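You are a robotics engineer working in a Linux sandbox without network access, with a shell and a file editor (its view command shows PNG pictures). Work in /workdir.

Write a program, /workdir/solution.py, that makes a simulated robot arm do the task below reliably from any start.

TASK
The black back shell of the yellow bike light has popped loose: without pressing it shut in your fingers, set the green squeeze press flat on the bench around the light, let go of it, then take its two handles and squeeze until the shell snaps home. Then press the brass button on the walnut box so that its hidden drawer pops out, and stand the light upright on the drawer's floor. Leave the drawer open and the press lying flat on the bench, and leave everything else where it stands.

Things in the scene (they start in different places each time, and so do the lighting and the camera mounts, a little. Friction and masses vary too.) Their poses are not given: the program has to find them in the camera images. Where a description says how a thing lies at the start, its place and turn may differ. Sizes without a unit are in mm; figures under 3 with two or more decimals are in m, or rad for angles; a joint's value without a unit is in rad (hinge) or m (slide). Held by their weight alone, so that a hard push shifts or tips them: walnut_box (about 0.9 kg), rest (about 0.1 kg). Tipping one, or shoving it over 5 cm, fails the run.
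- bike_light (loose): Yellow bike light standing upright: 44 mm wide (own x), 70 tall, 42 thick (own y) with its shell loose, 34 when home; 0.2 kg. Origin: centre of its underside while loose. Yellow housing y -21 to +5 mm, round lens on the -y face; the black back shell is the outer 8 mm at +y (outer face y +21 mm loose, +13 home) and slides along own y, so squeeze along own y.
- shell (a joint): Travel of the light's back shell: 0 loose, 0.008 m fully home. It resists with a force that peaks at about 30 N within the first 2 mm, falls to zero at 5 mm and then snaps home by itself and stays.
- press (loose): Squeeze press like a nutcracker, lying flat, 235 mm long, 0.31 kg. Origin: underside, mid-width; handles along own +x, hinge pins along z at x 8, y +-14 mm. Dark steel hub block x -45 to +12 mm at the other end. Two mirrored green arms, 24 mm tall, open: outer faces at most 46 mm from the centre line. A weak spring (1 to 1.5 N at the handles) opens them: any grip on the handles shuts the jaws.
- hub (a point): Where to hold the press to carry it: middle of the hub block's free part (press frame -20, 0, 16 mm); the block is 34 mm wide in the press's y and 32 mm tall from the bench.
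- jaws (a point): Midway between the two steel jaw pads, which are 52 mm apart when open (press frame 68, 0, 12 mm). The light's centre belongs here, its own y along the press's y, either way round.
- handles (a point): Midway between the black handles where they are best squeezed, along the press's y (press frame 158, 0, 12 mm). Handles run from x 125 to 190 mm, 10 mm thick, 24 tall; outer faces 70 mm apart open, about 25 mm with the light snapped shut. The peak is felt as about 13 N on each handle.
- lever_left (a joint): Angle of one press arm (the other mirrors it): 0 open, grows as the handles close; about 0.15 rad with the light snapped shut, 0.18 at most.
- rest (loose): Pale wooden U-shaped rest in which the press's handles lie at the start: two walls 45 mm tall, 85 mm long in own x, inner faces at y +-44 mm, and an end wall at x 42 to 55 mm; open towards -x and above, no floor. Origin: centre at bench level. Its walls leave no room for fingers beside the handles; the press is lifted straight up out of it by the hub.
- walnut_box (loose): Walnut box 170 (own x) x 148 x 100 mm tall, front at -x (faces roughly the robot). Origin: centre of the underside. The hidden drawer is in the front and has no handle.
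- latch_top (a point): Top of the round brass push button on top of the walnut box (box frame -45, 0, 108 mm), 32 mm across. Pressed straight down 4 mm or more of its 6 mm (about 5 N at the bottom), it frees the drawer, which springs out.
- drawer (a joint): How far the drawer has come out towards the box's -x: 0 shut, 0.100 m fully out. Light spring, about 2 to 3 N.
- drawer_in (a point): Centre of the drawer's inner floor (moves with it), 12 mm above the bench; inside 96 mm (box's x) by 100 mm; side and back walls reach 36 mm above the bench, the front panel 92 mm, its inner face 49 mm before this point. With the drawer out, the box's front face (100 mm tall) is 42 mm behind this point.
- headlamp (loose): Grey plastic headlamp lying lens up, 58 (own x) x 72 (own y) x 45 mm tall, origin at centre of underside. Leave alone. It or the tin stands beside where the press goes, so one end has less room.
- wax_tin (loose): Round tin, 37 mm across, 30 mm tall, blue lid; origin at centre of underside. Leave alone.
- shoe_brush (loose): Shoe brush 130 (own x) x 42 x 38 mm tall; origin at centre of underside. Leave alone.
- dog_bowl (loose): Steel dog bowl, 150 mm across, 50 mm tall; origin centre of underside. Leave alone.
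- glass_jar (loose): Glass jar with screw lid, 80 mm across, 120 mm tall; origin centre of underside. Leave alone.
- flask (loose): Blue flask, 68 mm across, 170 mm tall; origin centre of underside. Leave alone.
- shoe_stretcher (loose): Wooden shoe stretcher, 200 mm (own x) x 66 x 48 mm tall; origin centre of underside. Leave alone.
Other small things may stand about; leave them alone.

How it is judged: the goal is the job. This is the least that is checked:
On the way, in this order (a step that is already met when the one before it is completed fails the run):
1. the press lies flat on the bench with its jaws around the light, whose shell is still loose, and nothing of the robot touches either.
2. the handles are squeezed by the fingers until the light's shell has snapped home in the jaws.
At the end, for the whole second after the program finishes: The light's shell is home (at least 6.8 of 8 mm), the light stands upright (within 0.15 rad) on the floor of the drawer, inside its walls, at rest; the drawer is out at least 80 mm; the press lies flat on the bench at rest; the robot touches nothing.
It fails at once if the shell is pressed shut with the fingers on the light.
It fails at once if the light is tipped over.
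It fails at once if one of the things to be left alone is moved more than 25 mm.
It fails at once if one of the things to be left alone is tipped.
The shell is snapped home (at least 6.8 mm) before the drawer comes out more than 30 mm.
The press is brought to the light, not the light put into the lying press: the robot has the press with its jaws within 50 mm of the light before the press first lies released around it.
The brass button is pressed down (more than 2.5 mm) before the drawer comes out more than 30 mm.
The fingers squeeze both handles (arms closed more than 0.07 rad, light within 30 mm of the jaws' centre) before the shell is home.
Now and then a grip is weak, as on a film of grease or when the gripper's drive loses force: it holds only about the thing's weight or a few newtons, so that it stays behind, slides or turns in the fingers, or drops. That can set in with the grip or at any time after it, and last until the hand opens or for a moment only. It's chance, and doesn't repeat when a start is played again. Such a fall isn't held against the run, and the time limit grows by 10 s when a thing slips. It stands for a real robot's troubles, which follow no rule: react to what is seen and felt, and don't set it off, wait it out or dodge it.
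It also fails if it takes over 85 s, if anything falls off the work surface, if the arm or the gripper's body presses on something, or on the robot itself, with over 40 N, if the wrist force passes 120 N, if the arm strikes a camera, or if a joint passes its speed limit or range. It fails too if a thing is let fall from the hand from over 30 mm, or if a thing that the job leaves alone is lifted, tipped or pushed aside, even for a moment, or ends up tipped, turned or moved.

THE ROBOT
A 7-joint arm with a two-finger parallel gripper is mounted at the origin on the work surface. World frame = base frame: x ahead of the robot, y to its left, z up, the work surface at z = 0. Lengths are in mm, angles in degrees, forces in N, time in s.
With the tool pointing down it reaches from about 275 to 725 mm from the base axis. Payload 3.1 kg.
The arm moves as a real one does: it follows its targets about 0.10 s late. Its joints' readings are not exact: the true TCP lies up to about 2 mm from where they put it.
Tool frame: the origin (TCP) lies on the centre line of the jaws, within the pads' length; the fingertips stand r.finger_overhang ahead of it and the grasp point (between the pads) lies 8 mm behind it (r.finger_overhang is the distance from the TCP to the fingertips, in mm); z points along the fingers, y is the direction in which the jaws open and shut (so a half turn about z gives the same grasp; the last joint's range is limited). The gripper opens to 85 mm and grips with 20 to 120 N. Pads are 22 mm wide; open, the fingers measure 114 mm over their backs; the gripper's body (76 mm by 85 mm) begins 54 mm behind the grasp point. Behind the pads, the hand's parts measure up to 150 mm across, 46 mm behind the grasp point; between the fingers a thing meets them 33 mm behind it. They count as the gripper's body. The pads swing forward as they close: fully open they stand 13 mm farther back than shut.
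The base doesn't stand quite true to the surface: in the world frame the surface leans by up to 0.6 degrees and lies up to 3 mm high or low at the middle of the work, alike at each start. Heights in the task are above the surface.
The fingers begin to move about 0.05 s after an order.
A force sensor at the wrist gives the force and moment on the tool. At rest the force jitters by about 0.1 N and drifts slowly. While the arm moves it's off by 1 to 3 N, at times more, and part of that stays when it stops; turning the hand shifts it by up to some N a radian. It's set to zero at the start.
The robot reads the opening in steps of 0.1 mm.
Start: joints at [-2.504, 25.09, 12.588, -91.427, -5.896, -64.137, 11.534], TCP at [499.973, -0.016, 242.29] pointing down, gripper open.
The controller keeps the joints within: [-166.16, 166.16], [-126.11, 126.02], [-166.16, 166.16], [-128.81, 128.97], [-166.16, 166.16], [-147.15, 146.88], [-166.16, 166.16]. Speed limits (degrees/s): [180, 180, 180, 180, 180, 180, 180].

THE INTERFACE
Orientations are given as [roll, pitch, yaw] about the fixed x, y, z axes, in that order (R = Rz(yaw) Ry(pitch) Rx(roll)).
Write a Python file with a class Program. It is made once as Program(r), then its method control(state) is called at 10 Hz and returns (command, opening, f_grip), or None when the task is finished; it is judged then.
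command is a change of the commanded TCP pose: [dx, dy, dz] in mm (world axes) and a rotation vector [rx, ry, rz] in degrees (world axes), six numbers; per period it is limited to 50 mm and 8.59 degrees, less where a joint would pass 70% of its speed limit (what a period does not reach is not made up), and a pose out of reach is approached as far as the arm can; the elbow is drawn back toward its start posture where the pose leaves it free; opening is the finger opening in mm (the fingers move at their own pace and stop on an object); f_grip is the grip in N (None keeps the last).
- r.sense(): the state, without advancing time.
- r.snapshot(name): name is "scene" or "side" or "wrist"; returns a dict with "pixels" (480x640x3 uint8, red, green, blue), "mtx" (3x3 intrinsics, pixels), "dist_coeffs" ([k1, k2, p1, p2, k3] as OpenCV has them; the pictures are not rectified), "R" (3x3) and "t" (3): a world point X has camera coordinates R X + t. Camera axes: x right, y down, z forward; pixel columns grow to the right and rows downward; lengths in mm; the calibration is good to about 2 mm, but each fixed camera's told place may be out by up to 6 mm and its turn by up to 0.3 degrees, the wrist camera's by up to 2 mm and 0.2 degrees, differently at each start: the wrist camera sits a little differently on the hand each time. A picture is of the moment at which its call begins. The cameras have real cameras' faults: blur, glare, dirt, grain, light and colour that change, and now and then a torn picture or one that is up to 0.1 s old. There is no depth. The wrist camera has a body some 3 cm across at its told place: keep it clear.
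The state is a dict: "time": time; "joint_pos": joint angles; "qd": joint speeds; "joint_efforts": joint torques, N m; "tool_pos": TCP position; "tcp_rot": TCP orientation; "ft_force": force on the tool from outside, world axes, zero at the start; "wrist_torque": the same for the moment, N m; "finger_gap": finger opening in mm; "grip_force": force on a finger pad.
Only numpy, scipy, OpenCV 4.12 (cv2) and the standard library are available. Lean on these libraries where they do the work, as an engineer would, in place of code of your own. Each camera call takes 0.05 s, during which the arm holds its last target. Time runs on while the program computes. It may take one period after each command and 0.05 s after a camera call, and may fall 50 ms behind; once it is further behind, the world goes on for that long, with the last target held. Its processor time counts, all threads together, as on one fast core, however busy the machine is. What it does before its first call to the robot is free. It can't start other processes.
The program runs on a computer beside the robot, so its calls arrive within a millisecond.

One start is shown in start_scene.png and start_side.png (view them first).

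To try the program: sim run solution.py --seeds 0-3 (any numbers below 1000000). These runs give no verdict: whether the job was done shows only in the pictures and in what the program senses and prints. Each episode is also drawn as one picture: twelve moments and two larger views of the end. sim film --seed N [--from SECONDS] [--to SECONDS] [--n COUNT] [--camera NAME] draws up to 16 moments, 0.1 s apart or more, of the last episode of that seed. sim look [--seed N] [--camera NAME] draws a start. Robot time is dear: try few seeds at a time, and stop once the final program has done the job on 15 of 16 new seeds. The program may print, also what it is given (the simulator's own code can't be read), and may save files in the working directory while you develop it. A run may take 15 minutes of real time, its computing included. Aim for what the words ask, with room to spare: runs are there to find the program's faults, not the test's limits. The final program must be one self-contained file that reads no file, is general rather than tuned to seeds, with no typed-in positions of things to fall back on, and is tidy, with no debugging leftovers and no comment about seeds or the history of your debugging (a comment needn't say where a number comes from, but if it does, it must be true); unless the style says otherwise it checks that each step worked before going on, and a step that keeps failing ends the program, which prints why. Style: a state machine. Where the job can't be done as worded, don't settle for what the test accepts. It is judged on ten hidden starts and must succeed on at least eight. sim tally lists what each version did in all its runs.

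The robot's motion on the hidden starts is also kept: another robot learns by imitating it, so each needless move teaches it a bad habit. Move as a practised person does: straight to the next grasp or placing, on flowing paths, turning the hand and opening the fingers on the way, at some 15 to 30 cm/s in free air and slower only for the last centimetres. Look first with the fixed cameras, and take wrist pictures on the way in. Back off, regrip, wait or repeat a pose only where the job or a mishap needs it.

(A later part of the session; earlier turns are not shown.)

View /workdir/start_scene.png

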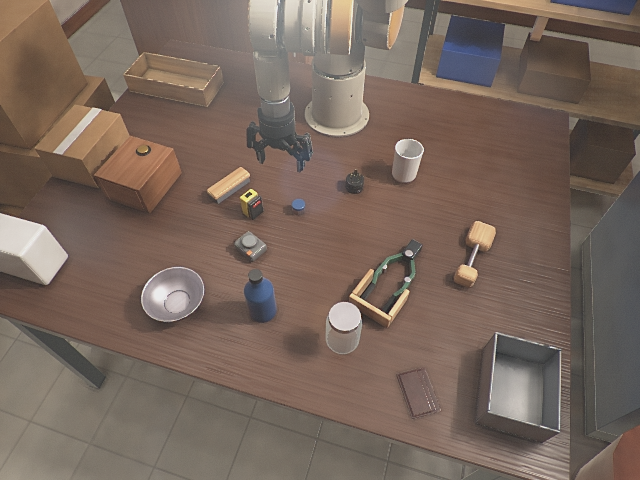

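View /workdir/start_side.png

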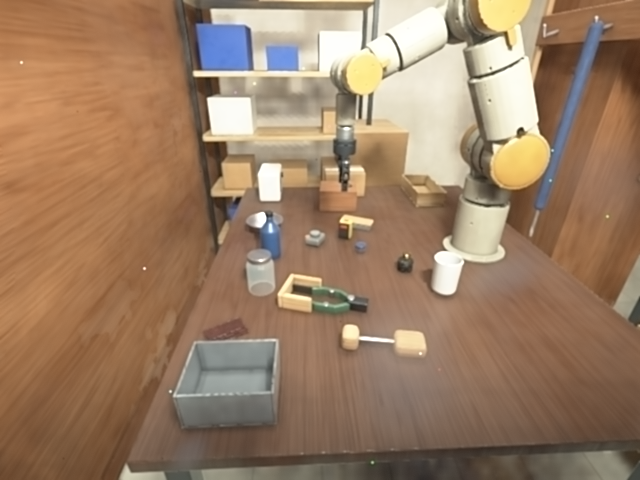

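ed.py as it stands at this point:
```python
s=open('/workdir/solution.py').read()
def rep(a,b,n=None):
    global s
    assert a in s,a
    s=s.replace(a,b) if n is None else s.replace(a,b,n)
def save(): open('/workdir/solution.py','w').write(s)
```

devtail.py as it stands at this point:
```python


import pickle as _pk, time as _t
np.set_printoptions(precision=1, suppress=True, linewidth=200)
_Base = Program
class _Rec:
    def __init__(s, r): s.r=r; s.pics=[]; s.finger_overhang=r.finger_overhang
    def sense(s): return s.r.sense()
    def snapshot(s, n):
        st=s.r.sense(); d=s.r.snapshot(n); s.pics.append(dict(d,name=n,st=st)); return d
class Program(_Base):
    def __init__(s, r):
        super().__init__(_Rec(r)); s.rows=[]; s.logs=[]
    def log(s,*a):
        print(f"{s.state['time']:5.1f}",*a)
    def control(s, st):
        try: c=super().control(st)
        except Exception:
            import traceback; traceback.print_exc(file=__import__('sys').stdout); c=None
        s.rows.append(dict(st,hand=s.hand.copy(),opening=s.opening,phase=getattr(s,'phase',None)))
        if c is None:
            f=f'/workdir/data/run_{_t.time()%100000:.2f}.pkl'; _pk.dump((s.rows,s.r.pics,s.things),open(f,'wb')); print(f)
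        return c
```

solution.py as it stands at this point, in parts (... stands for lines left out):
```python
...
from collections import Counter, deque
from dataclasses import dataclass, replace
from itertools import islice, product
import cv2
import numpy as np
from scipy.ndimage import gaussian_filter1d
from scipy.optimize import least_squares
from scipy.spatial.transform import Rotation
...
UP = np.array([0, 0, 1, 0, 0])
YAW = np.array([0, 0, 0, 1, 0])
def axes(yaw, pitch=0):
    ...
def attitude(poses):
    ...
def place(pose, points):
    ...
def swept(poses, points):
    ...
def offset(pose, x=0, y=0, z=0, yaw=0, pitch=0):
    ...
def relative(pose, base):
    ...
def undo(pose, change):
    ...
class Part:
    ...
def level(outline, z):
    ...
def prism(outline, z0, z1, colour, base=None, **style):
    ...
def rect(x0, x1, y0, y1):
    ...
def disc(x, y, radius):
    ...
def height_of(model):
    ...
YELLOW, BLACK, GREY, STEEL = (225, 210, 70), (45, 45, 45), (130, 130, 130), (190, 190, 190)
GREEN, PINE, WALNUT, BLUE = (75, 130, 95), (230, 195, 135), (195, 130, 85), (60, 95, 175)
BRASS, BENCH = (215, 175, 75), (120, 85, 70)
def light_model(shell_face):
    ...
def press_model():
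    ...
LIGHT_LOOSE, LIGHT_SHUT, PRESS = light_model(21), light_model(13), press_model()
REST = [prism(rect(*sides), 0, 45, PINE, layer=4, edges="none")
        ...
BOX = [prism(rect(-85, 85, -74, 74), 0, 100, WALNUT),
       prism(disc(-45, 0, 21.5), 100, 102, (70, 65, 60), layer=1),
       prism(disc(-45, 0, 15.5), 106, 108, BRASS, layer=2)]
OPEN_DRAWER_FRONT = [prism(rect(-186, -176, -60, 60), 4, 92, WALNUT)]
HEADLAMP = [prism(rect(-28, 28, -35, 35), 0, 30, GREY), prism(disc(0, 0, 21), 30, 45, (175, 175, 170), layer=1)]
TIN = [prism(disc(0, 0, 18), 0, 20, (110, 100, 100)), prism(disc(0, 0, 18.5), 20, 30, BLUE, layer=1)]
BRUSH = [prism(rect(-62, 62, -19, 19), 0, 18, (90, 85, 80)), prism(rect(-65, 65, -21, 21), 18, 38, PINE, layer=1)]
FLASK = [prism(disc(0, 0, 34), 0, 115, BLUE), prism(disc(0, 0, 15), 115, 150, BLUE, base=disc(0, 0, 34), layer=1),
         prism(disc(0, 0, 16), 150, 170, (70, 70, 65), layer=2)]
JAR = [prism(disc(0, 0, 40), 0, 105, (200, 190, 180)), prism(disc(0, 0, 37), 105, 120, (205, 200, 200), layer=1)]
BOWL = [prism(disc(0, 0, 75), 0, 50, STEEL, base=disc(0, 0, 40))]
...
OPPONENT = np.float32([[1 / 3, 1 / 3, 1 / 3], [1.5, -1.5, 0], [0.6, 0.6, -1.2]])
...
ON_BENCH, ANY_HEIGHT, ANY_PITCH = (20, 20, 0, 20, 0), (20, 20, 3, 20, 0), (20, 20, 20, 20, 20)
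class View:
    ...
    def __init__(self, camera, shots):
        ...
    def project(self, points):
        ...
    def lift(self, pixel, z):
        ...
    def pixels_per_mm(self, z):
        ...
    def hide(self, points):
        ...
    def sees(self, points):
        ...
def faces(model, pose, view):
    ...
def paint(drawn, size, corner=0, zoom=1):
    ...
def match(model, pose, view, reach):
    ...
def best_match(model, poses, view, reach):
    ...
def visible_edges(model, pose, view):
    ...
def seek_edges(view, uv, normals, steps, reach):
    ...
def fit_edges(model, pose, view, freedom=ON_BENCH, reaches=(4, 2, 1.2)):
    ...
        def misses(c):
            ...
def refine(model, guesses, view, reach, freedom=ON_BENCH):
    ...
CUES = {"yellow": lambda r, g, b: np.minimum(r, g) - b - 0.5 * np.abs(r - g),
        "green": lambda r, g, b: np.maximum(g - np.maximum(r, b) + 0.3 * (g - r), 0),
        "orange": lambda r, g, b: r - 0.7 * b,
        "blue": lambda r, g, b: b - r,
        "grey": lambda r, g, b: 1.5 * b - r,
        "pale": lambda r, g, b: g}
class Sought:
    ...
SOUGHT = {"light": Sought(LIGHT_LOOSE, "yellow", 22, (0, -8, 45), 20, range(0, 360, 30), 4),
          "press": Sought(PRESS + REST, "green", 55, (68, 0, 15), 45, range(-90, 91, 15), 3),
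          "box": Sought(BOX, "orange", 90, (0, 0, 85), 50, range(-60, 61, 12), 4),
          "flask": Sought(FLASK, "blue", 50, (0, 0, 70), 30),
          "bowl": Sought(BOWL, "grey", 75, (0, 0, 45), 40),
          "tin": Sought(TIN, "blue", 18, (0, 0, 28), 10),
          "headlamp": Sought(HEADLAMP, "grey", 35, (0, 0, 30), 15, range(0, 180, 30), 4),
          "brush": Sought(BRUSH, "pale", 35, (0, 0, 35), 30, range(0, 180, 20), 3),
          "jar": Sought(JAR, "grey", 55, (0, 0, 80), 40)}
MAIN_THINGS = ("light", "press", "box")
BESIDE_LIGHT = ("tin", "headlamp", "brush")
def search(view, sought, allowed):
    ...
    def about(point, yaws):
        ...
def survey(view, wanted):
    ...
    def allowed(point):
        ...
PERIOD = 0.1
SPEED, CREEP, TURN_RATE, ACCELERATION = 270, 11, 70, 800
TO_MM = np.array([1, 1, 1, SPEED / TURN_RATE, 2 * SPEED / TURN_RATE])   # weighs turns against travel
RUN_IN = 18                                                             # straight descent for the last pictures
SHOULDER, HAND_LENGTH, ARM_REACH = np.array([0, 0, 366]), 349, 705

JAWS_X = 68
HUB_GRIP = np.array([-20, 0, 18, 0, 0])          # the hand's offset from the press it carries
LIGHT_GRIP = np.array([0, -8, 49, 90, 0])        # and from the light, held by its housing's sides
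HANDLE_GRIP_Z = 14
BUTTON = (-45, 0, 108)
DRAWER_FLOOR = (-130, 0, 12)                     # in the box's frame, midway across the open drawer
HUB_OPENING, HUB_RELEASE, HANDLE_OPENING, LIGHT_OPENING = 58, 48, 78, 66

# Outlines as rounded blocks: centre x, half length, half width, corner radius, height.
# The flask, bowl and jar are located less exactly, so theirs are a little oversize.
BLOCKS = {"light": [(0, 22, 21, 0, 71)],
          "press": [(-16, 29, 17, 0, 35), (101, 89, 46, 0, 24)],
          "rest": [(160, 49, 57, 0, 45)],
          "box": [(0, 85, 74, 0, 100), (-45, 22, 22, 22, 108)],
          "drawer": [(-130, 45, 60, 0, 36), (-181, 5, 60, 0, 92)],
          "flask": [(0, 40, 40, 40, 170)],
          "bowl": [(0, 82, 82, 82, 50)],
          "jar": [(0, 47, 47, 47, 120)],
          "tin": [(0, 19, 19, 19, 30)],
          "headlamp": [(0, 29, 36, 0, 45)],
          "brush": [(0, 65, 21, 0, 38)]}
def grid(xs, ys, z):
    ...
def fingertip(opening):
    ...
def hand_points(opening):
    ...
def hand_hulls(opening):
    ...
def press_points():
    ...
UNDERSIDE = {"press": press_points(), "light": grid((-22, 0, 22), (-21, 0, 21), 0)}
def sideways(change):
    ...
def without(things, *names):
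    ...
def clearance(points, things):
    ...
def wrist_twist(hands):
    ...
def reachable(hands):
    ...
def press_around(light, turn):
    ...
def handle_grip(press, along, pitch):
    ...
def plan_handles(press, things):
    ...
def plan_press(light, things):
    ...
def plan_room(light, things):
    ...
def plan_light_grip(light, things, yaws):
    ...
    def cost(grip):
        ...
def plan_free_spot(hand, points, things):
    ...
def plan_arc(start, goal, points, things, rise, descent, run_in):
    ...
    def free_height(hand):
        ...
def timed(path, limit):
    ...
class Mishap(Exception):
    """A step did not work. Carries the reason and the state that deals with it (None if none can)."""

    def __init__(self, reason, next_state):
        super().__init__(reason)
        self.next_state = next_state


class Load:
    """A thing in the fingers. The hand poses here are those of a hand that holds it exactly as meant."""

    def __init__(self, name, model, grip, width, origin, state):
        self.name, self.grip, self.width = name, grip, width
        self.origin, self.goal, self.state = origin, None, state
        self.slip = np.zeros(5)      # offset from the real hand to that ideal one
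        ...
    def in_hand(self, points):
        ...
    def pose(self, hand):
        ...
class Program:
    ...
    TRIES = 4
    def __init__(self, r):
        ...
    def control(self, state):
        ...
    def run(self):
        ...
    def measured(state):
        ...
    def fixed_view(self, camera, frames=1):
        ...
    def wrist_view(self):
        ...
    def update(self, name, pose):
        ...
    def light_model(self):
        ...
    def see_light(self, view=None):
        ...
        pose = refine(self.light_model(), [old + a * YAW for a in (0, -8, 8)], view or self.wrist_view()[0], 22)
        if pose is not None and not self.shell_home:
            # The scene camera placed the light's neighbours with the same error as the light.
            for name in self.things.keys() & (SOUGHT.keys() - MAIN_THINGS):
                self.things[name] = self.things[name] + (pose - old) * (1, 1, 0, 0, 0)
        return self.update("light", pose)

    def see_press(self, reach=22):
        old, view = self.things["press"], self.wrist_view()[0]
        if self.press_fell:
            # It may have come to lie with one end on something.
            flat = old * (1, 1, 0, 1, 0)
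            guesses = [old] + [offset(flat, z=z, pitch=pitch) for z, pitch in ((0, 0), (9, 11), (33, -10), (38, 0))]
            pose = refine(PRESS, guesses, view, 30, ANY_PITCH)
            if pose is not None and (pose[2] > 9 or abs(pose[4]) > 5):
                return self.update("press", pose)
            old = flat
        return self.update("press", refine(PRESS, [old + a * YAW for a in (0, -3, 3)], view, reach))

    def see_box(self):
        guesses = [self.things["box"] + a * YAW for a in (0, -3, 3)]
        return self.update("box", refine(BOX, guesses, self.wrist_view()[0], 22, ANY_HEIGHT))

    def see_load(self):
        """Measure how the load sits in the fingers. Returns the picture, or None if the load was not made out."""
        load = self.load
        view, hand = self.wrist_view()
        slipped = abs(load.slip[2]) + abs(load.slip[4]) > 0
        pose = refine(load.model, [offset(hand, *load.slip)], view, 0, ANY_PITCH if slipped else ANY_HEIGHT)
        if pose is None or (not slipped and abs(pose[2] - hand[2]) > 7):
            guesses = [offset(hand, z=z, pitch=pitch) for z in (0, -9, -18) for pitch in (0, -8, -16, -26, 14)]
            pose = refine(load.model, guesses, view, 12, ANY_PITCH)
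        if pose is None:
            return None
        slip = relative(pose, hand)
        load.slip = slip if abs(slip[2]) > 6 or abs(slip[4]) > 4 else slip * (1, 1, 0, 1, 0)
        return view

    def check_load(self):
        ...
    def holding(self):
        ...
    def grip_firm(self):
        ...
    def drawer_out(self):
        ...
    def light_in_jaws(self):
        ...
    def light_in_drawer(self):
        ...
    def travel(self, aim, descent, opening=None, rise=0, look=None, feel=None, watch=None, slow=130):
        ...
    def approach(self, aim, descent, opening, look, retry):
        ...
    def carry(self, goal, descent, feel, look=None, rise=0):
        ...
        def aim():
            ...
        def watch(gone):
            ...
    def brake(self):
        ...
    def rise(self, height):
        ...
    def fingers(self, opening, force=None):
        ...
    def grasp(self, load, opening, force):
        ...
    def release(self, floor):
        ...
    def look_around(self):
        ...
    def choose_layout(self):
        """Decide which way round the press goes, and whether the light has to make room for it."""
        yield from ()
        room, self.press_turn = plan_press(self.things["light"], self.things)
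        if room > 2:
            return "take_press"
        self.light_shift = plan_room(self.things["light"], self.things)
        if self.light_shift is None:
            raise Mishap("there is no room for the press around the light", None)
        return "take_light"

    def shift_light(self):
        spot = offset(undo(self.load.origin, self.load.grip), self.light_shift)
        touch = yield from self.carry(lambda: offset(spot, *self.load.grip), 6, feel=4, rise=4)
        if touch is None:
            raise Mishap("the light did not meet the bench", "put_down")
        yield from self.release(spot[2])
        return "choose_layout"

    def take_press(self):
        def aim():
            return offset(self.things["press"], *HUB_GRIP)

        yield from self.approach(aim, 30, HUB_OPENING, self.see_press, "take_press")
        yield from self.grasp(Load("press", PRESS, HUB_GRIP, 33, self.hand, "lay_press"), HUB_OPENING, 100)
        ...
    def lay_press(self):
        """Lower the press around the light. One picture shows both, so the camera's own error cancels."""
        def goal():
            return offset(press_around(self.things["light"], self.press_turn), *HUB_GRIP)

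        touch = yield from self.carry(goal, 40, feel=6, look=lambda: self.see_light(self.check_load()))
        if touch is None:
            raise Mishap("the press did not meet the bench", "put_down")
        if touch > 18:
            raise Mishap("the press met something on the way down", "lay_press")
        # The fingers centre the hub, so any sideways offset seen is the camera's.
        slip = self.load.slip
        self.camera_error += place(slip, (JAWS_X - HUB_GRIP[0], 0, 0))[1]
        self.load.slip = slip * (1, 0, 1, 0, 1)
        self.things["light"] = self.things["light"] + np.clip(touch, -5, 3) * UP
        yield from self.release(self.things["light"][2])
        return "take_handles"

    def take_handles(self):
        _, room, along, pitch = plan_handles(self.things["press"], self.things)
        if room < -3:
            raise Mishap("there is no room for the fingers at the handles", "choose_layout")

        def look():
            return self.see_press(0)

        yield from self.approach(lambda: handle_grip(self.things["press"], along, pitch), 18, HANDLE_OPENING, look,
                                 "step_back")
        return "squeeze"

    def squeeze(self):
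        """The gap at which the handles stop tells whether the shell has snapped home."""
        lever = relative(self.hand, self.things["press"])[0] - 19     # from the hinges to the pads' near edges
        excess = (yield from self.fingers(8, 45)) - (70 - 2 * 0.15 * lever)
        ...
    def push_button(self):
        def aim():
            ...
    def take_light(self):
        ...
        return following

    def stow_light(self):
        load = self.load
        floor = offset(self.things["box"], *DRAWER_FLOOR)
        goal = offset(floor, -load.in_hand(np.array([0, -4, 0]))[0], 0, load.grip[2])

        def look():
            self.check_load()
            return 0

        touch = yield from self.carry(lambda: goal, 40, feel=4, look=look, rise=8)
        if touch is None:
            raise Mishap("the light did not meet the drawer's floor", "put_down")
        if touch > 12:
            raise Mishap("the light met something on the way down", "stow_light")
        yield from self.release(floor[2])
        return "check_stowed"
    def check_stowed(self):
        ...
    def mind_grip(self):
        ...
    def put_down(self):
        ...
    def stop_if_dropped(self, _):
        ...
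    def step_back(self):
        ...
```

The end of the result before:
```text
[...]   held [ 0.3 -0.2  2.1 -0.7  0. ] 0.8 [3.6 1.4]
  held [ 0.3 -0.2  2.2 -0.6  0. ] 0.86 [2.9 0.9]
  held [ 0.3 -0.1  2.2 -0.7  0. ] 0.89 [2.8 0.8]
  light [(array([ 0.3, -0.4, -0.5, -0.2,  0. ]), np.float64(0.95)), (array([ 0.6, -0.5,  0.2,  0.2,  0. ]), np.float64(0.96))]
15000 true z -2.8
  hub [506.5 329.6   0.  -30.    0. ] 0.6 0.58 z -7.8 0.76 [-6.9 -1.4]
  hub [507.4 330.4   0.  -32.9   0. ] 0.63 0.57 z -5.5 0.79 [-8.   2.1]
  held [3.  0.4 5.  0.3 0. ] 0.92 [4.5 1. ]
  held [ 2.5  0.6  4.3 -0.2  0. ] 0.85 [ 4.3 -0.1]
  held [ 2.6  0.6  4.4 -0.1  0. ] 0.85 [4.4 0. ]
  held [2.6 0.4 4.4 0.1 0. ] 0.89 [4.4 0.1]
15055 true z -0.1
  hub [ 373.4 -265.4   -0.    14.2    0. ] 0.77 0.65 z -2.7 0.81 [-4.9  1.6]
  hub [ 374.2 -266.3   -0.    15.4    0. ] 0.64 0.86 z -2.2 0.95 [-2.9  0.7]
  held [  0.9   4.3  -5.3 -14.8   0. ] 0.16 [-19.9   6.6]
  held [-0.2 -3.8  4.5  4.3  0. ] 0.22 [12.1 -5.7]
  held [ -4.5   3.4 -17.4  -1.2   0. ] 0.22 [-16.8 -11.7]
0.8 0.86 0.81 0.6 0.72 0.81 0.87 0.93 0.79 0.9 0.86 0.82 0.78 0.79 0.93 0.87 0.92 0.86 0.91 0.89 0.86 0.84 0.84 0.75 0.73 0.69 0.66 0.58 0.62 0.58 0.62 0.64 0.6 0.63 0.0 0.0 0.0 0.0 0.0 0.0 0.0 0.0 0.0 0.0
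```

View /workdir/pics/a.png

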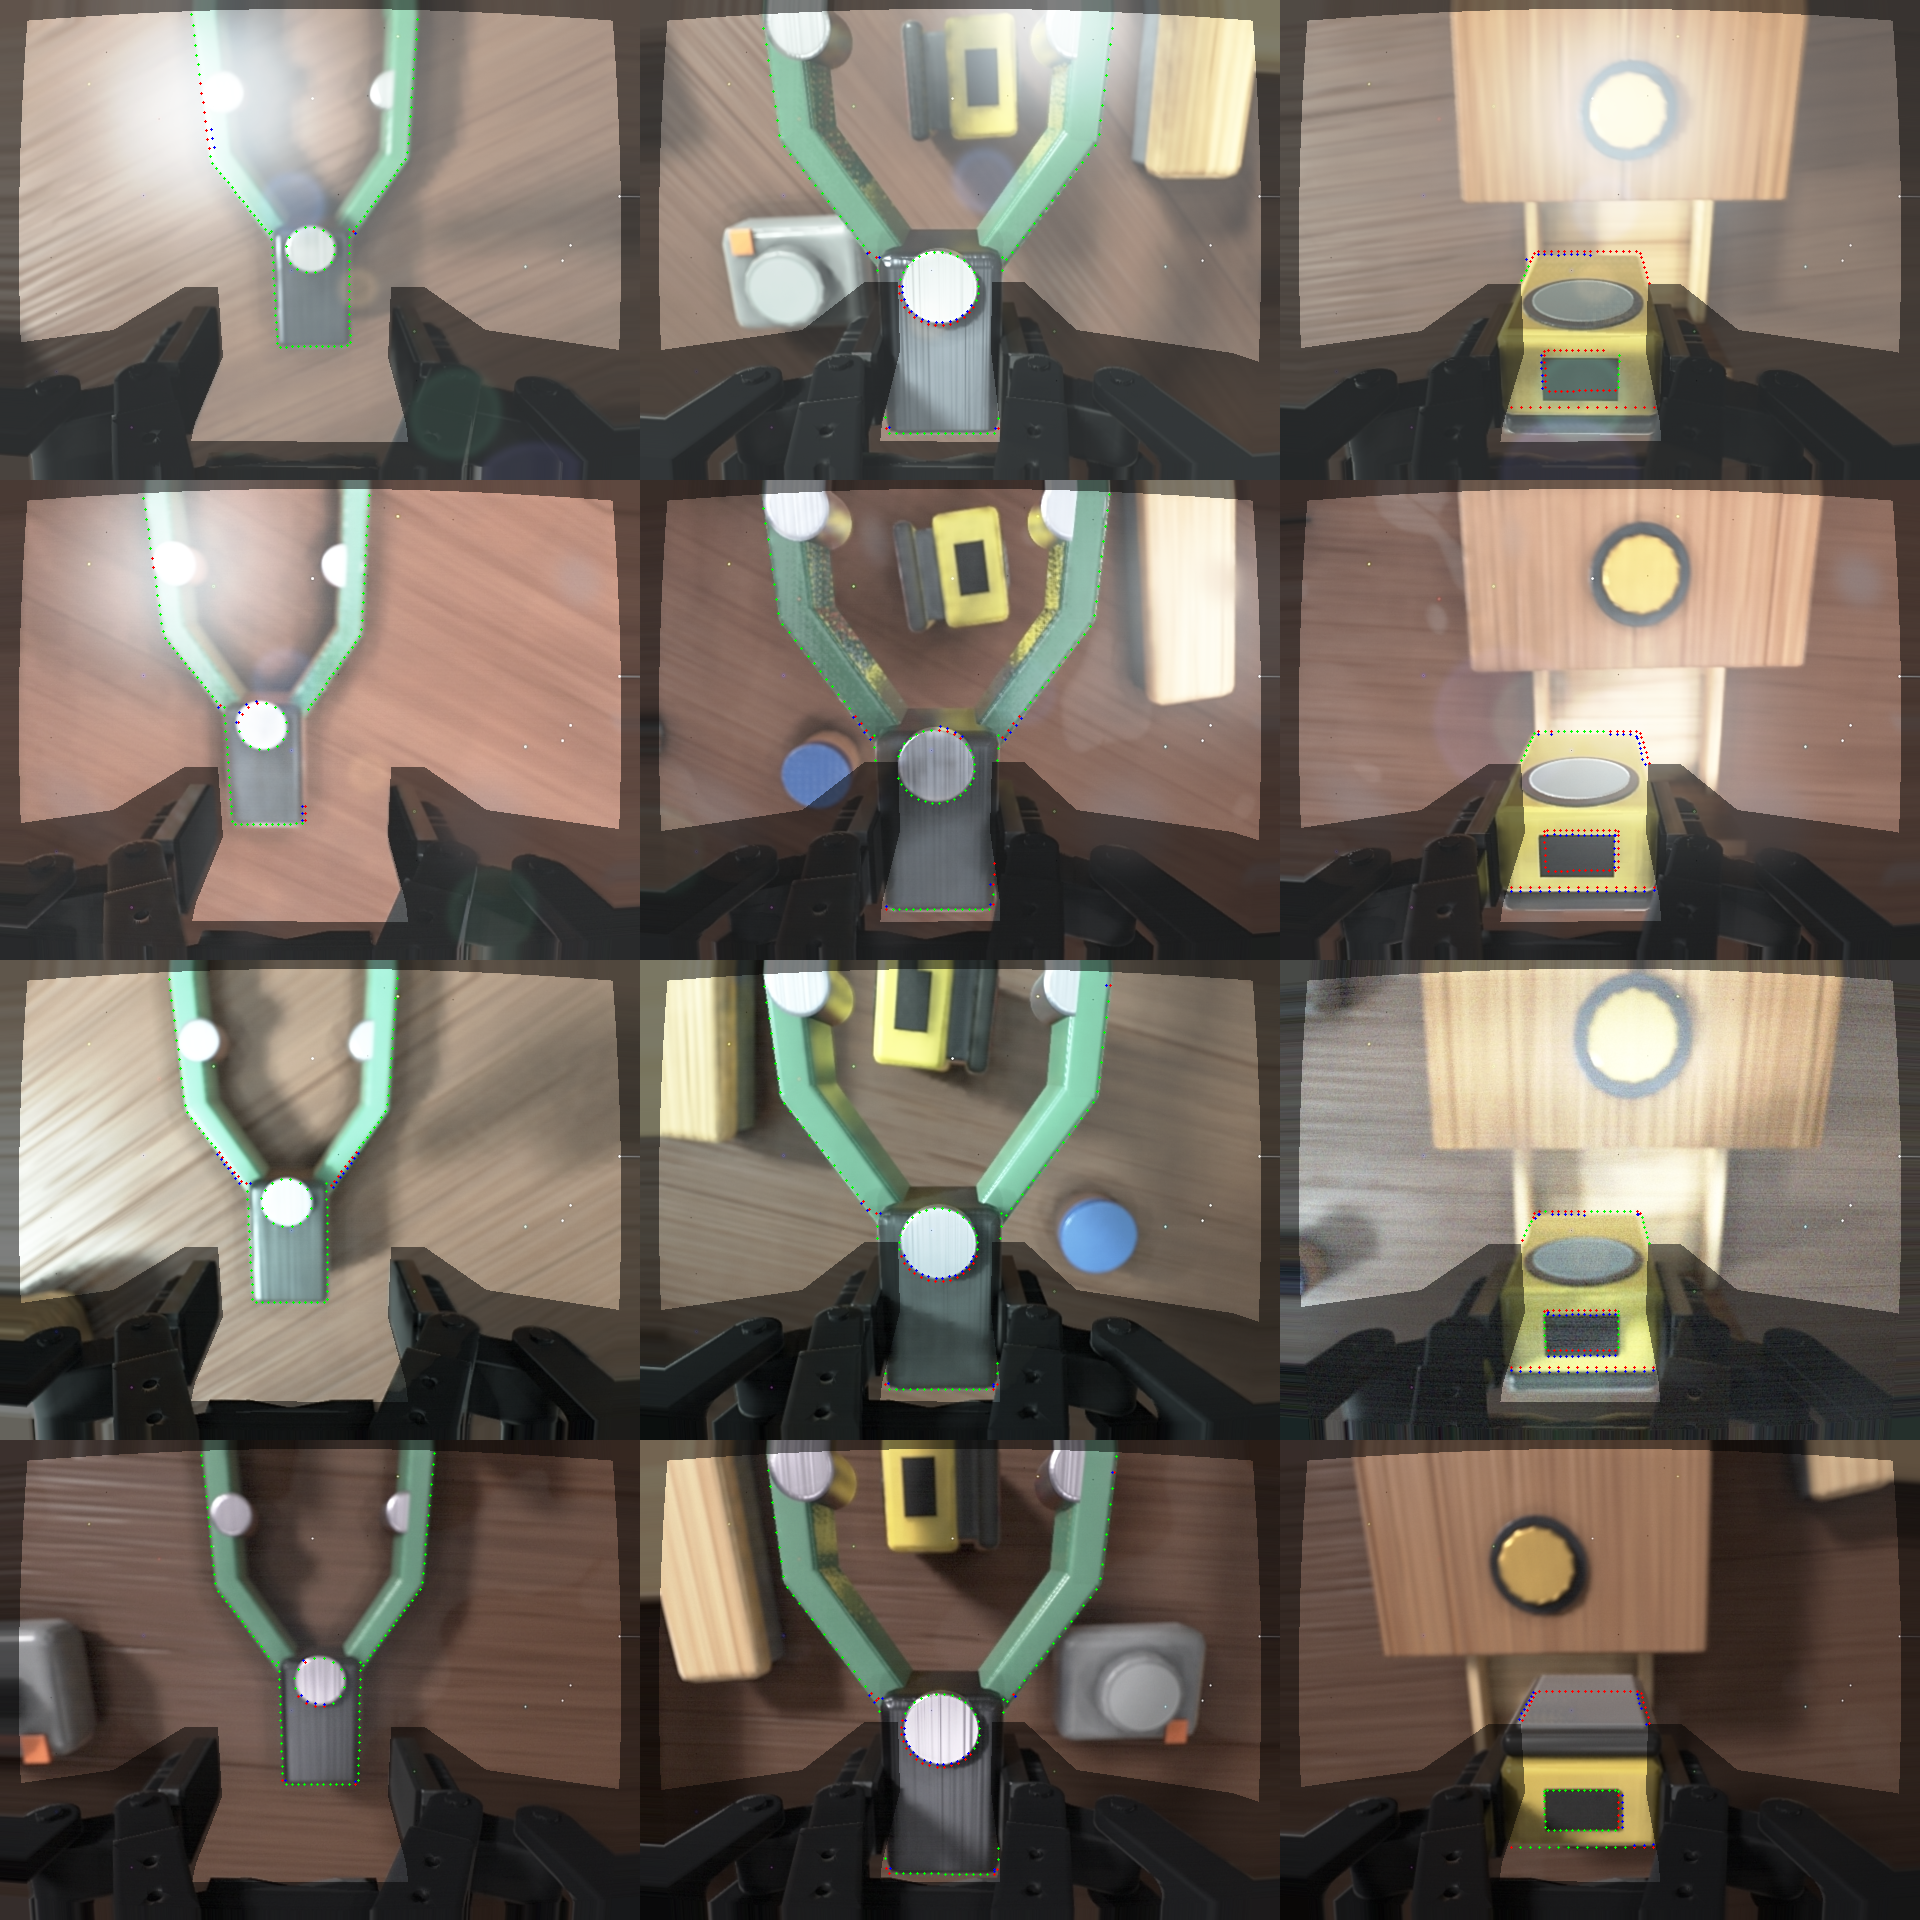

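```bash
cd /workdir; python3 - <<'E'
from ed import *
rep('''        slipped = abs(load.slip[2]) + abs(load.slip[4]) > 0
        pose = refine(load.model, [offset(hand, *load.slip)], view, 0, ANY_PITCH if slipped else ANY_HEIGHT)
        if pose is None or (not slipped and abs(pose[2] - hand[2]) > 7):
''','''        pose = refine(load.model, [offset(hand, *load.slip)], view, 0, ANY_PITCH if load.slip[4] else ANY_HEIGHT)
        if pose is None or abs(pose[2] - hand[2] - load.slip[2]) > 8:
''')
rep('''        slip = relative(pose, hand)
        load.slip = slip if abs(slip[2]) > 6 or abs(slip[4]) > 4 else slip * (1, 1, 0, 1, 0)
''','''        slip = relative(pose, hand)
        load.slip = np.where(np.abs(slip) > SLIP_NOISE[load.name], slip, 0)
''')
rep('''class Load:''','''# Smaller offsets of a load in the fingers than these cannot be told from none.
SLIP_NOISE = {"press": (0, 0, 0, 0, 3), "light": (3, 9, 5, 9, 6)}


class Load:''')
rep('''        return self.update("press", refine(PRESS, [old + a * YAW for a in (0, -3, 3)], view, reach))
''','''        if at_handles:
            return self.update("press", refine(PRESS, [old], view, 0) if old[2] else refine(PRESS, [old], view, 15))
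        pose = refine(PRESS, [old + a * YAW for a in (0, -3, 3)], view, 22, ANY_HEIGHT)
        if pose is not None:
            pose[2] = np.clip(pose[2] / 2, -4, 4)      # the height seen is no surer than the nominal one
        return self.update("press", pose)
''')
rep('''        if at_handles:
            return self.update("press", refine(PRESS, [old], view, 0) if old[2] else refine(PRESS, [old], view, 15))
''','')
rep('def see_press(self, reach=22):','def see_press(self):')
rep('''    def see_box(self):''','''    def see_handles(self):
        old, view = self.things["press"], self.wrist_view()[0]
        pose = refine(PRESS, [old], view, 0)
        return self.update("press", refine(PRESS, [old], view, 15) if pose is None else pose)

    def see_box(self):''')
rep('''
        def look():
            return self.see_press(0)

        yield from self.approach(lambda: handle_grip(self.things["press"], along, pitch), 18, HANDLE_OPENING, look,
                                 "step_back")''','''        yield from self.approach(lambda: handle_grip(self.things["press"], along, pitch), 18, HANDLE_OPENING,
                                 self.see_handles, "step_back")''')
rep('HANDLE_GRIP_Z = 14','HANDLE_GRIP_Z = 15.5')
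rep('''        self.things["light"] = self.things["light"] + np.clip(touch, -5, 3) * UP''','''        self.things["light"] = self.things["light"] + min(touch - 0.4, 5) * UP''')
save()
E
cat > devtail.py <<'E'


import pickle as _pk, time as _t
np.set_printoptions(precision=1, suppress=True, linewidth=200)
_Base = Program
_P = []
_fe = fit_edges
def fit_edges(model, pose, view, *a, **k):
    p, q = _fe(model, pose, view, *a, **k); _P[0].q.append(round(float(q), 2)); return p, q
class _Rec:
    def __init__(s, r): s.r=r; s.pics=[]
    def sense(s): return s.r.sense()
    def snapshot(s, n):
        st=s.r.sense(); d=s.r.snapshot(n); s.pics.append(dict(d,name=n,st=st)); return d
class Program(_Base):
    def __init__(s, r):
        super().__init__(_Rec(r)); s.rows=[]; s.q=[]; _P.append(s); s.phase=None; s.t0=0
    def log(s,*a): print(f"{s.state['time']:5.1f}",*a)
    def update(s,name,pose):
        old=s.things[name]; m=super().update(name,pose); s.log('  see',name,None if pose is None else pose,round(m,1),s.q); s.q=[]; return m
    def see_load(s):
        v=super().see_load(); s.log('  load',s.load.slip,v is not None,s.q); s.q=[]; return v
    def drawer_out(s):
        v=super().drawer_out(); s.log('  drawer',v,s.q); s.q=[]; return v
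    def fingers(s,o,f=None):
        g=yield from super().fingers(o,f); s.log('  gap',round(g,1),round(s.state['grip_force']),s.state['ft_force']); return g
    def travel(s,*a,**k):
        g=yield from super().travel(*a,**k); s.log('  arrived',s.hand,'touch',g and round(g,1),s.state['ft_force']); return g
    def control(s, st):
        try: c=super().control(st)
        except Exception:
            import traceback; traceback.print_exc(file=__import__('sys').stdout); c=None
        s.rows.append(dict(st,hand=s.hand.copy(),opening=s.opening,phase=s.phase))
        if c is None:
            f=f'/workdir/data/run_{_t.time()%100000:.2f}.pkl'; _pk.dump((s.rows,s.r.pics,s.things),open(f,'wb')); print('END',s.phase,f)
        elif 'FAULT' in globals(): c=FAULT(s,c)
        return c
def _wrap(n):
    def f(s):
        s.phase=n; s.t0=s.state['time']; s.log('>>',n, s.press_turn if n=='take_press' else ''); s.q=[]
        return (yield from getattr(_Base,n)(s))
    setattr(Program,n,f)
for _n in "look_around choose_layout shift_light take_press lay_press take_handles squeeze push_button take_light stow_light check_stowed mind_grip put_down step_back".split(): _wrap(_n)
E
cat > b.sh <<'E'
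cd /workdir; cat solution.py devtail.py $1 > dev.py
E
sh b.sh; sim run dev.py --seeds 0,4,12,14 > log2.txt; cat log2.txt
```

```text
seed 0: ran (24.24 s, 0.39 s of it while the program computed)
  peaks (forces smoothed over 0.04 s; joint_speed as a share of its limit): {'wrist_N': 19.99, 'joint_speed': 0.29}
  printed:
      0.0 >> look_around 
      0.0 >> choose_layout 
      0.0 >> take_press -6
      2.3   see press None inf [0.43]
      2.5   see press [ 418.2 -394.1   -1.5    1.4    0. ] 9.3 [0.65]
      2.6   see press [ 418.6 -394.1   -1.1    1.6    0. ] 0.5 [0.7]
      3.2   arrived [ 398.6 -394.7   16.9    1.6    0. ] touch None [ 0.  -0.3 -1. ]
      3.6   gap 32.4 104 [1.1 0.7 9.4]
      3.6 >> lay_press 
      4.0   load [ 2.5  0.4  1.4 -0.9  0. ] True [0.72]
      5.3   load [ 3.6 -1.2  4.9  1.8  0. ] True [0.67]
      5.3   see light None inf [0.57]
      5.6   load [ 3.1 -0.7  2.8  1.2  0. ] True [0.73]
      5.6   see light None inf [0.44]
      5.7   load [ 3.  -0.6  2.5  0.7  0. ] True [0.77]
      5.7   see light [634.9 -98.7   0.    1.3   0. ] 9.3 [0.84]
      5.9   load [ 2.9 -0.4  2.4  0.5  0. ] True [0.8]
      5.9   see light [634.8 -98.8   0.    1.9   0. ] 0.5 [0.77]
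      7.3   arrived [544.1 -92.   15.3  -4.6   0. ] touch -0.2 [-2.3  2.2 15.8]
      7.5   gap 48.0 0 [ 1.3 -0.   0.8]
      7.5 >> take_handles 
      8.7   see press [566.1 -94.5  -0.6  -3.9   0. ] 1.3 [0.74]
      9.0   see press [566.2 -95.   -0.6  -3.8   0. ] 0.6 [0.65]
      9.6   arrived [ 723.9 -105.4   15.8   -3.8    6. ] touch None [ 0.8 -0.7 -0.7]
      9.6 >> squeeze 
     10.2   gap 28.1 43 [-1.1  2.2 17.5]
     10.6   gap 77.0 0 [ 0.5 -0.6  0.5]
     10.6 >> push_button 
     12.3   see box [656.6 211.6   0.9  -2.9   0. ] 5.2 [0.58]
     12.6   see box [656.3 212.3  -1.5  -3.7   0. ] 1.1 [0.78]
     14.1   arrived [611.4 215.2 111.2  -3.7   0. ] touch -6.3 [-2.7  0.4 11.4]
     14.1 >> take_light 
     16.2   see light None inf [0.0]
     16.5   see light [636.1 -92.9  -0.6   0.8   0. ] 6.7 [0.6]
     16.6   see light [635.7 -93.6  -0.6   0.9   0. ] 0.9 [0.89]
     17.3   arrived [ 635.9 -101.6   48.4  -89.1    0. ] touch None [ 3.4 -5.6 -1.1]
     17.3   drawer True [1.0]
     17.7   gap 43.3 55 [ 2.  -2.8 20.6]
     17.7 >> stow_light 
     18.1   load [0. 0. 0. 0. 0.] True [1.0]
     20.3   load [0. 0. 0. 0. 0.] True [0.88]
     20.5   load [-5.7  0.   0.   0.   0. ] True [0.73, 0.91]
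     21.8   arrived [536.3 220.   58.9  -3.7   0. ] touch -0.6 [-1.5 -0.3  7.1]
     22.1   gap 66.0 0 [ 0.  -0.2 -0.1]
     22.1 >> check_stowed 
     22.9   see light [526.9 220.6  10.5  86.3   0. ] 5.4 [0.57]
    END check_stowed /workdir/data/run_15646.25.pkl
seed 4: ran (24.22 s, 0.38 s of it while the program computed)
  peaks (forces smoothed over 0.04 s; joint_speed as a share of its limit): {'wrist_N': 22.27, 'joint_speed': 0.34}
  printed:
      0.0 >> look_around 
      0.0 >> choose_layout 
      0.0 >> take_press 186
      2.2   see press [506.2 331.9  -2.5 -31.8   0. ] 5.8 [0.65]
      2.4   see press [506.1 332.   -2.5 -32.4   0. ] 0.4 [0.85]
      3.0   arrived [489.2 342.7  15.5 -32.4   0. ] touch None [-0.8  1.2 -1.2]
      3.4   gap 32.3 103 [-1.3  3.   8.1]
      3.4 >> lay_press 
      3.8   load [ 1.3  0.5 -1.8  0.2  0. ] True [0.97]
      5.7   load [ 0.7  0.6 -2.8 -0.1  0. ] True [0.91]
      5.7   see light [ 520.1  -23.7    0.  -172.1    0. ] 5.2 [0.62]
      5.8   load [ 0.6  0.7 -2.8 -0.1  0. ] True [0.88]
      5.8   see light [ 521.6  -22.9    0.  -171.1    0. ] 2.2 [0.86]
      7.7   arrived [436.1 -46.4  17.4  15.    0. ] touch -3.4 [-1.7  2.9 19.9]
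      7.9   gap 48.0 0 [ 1.5 -0.4  0.3]
      7.9 >> take_handles 
      9.1   see press [453.2 -40.4  -3.8  14.6   0. ] 1.5 [0.89]
      9.2   see press [453.9 -40.3  -3.8  14.6   0. ] 0.7 [0.97]
      9.9   arrived [606.8  -0.5  11.7  14.6   0. ] touch None [ 0.1 -0.9 -0.7]
      9.9 >> squeeze 
     10.5   gap 28.2 43 [-0.3  0.  20.6]
     10.9   gap 77.0 0 [ 0.8 -0.5  0.3]
     10.9 >> push_button 
     12.9   see box [ 567.5 -414.9   -0.8   -8.1    0. ] 4.9 [0.82]
     13.1   see box [ 566.8 -414.3   -2.1   -7.     0. ] 1.5 [0.97]
     14.4   arrived [ 522.1 -408.9  114.1   -7.     0. ] touch -2.8 [-1.4  3.7 10.1]
     14.4 >> take_light 
     16.5   see light [ 522.4  -26.6   -3.8 -171.3    0. ] 3.9 [0.78]
     16.7   see light [ 523.1  -26.7   -3.8 -172.     0. ] 1.1 [0.95]
     17.5   arrived [522.  -18.8  45.2 -82.    0. ] touch None [ 0.8  2.8 -1.2]
     17.5   drawer True [1.0]
     17.9   gap 43.5 55 [-0.3  5.9 20.2]
     17.9 >> stow_light 
     18.3   load [0. 0. 0. 0. 0.] True [1.0]
     20.3   load [-3.6  0.   0.   0.   0. ] True [0.98]
     20.4   load [-3.7  0.   0.   0.   0. ] True [0.98]
     21.8   arrived [ 437.4 -398.5   57.8   -7.     0. ] touch -1.1 [-1.1  2.6  5.6]
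     22.1   gap 66.0 0 [ 0.   0.4 -0.1]
     22.1 >> check_stowed 
     22.9   see light [ 444.6 -396.8    9.9  -96.5    0. ] 3.7 [0.92]
    END check_stowed /workdir/data/run_15644.21.pkl
seed 12: ran (29.31 s, 0.41 s of it while the program computed)
  peaks (forces smoothed over 0.04 s; joint_speed as a share of its limit): {'wrist_N': 24.09, 'joint_speed': 0.34}
  printed:
      0.0 >> look_around 
      0.0 >> choose_layout 
      0.0 >> take_light 
      2.2   see light [684.5 -18.2   0.    8.4   0. ] 4.7 [0.9]
      2.4   see light [684.6 -18.2   0.    8.4   0. ] 0.1 [0.96]
      3.1   arrived [685.7 -26.1  49.  -81.6   0. ] touch None [ 0.2  1.1 -1.3]
      3.5   gap 43.3 55 [-2.8  4.1 25.1]
      3.5 >> shift_light 
      4.7   arrived [641.2 -32.7  49.3 -81.6   0. ] touch 0.3 [-2.7  3.2 14.4]
      5.0   gap 66.0 0 [ 0.   1.3 -0.3]
      5.0 >> choose_layout 
      5.0 >> take_press 0
      7.1   see press [ 428.6 -264.8   -0.5    1.5    0. ] 14.7 [0.46]
      7.3   see press [ 431.7 -259.3   -0.4   -1.9    0. ] 8.0 [0.83]
      7.5   see press [ 431.3 -259.4   -0.3   -0.9    0. ] 0.9 [0.97]
      8.0   arrived [ 411.3 -259.1   17.7   -0.9    0. ] touch None [-0.4  0.3 -1.5]
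      8.4   gap 32.3 101 [-0.2 -0.2 -2.5]
      8.4 >> lay_press 
      8.8   load [-0.6  0.9  0.8 -0.1  0. ] True [0.96]
     10.0   load [-0.7  0.6  0.9  0.1  0. ] True [0.98]
     10.0   see light [642.5 -21.5   0.    8.3   0. ] 3.9 [0.81]
     10.2   load [-0.9  0.6  0.5  0.1  0. ] True [0.95]
     10.2   see light [641.5 -22.6   0.    9.6   0. ] 2.1 [0.97]
     11.9   arrived [555.7 -37.8  17.1   9.6   0. ] touch -0.4 [-4.9  2.2 16.1]
     12.1   gap 48.0 0 [ 0.6 -0.3  0.9]
     12.1 >> take_handles 
     13.6   see press [573.6 -36.4  -0.8   9.5   0. ] 1.9 [0.93]
     13.7   see press [573.5 -36.3  -0.8   9.4   0. ] 0.2 [0.93]
     14.4   arrived [719.5 -12.2  18.3   9.4  24. ] touch None [-0.1 -0.8 -1.7]
     14.4 >> squeeze 
     14.9   gap 31.7 42 [-7.3 -0.1 18.7]
     15.3   gap 77.8 0 [ 0.1 -0.2 -0.3]
     15.3 >> push_button 
     17.4   see box [616.4 361.2  -2.2   6.9   0. ] 10.6 [0.92]
     17.5   see box [615.5 360.9  -3.    5.8   0. ] 1.4 [1.0]
     19.1   arrived [570.8 356.4 110.9   5.8   0. ] touch -5.1 [-2.6  0.2 10.2]
     19.1 >> take_light 
     21.3   see light [642.7 -20.8  -0.8   9.7   0. ] 2.2 [0.78]
     21.5   see light [642.5 -20.3  -0.8   9.6   0. ] 0.5 [0.96]
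     22.3   arrived [643.8 -28.2  48.2 -80.4   0. ] touch None [ 0.5  0.9 -1. ]
     22.3   drawer True [0.94]
     22.7   gap 43.3 55 [-0.6  3.3 18.6]
     22.7 >> stow_light 
     23.1   load [0. 0. 0. 0. 0.] True [0.93]
     25.5   load [0. 0. 0. 0. 0.] True [0.99]
     25.7   load [0. 0. 0. 0. 0.] True [0.96]
     26.9   arrived [490.2 348.2  58.6   5.8   0. ] touch 0.6 [-2.4 -2.   8.2]
     27.2   gap 66.0 0 [-0.2 -0.  -0.2]
     27.2 >> check_stowed 
     28.0   see light [481.7 347.2   9.   96.2   0. ] 0.8 [0.82]
    END check_stowed /workdir/data/run_15653.05.pkl
seed 14: ran (1.9 s, 0.45 s of it while the program computed)
  peaks (forces smoothed over 0.04 s; joint_speed as a share of its limit): {'wrist_N': 0.23, 'joint_speed': 0.0}
  printed:
      0.0 >> look_around 
      0.0 >> choose_layout 
    Gave up in state choose_layout: there is no room for the press around the light.
    END choose_layout /workdir/data/run_15619.78.pkl
seed 0 drawn, picture: /workdir/pics/film_39_0.png
seed 4 drawn, picture: /workdir/pics/film_39_4.png
seed 12 drawn, picture: /workdir/pics/film_39_12.png
4 run
```

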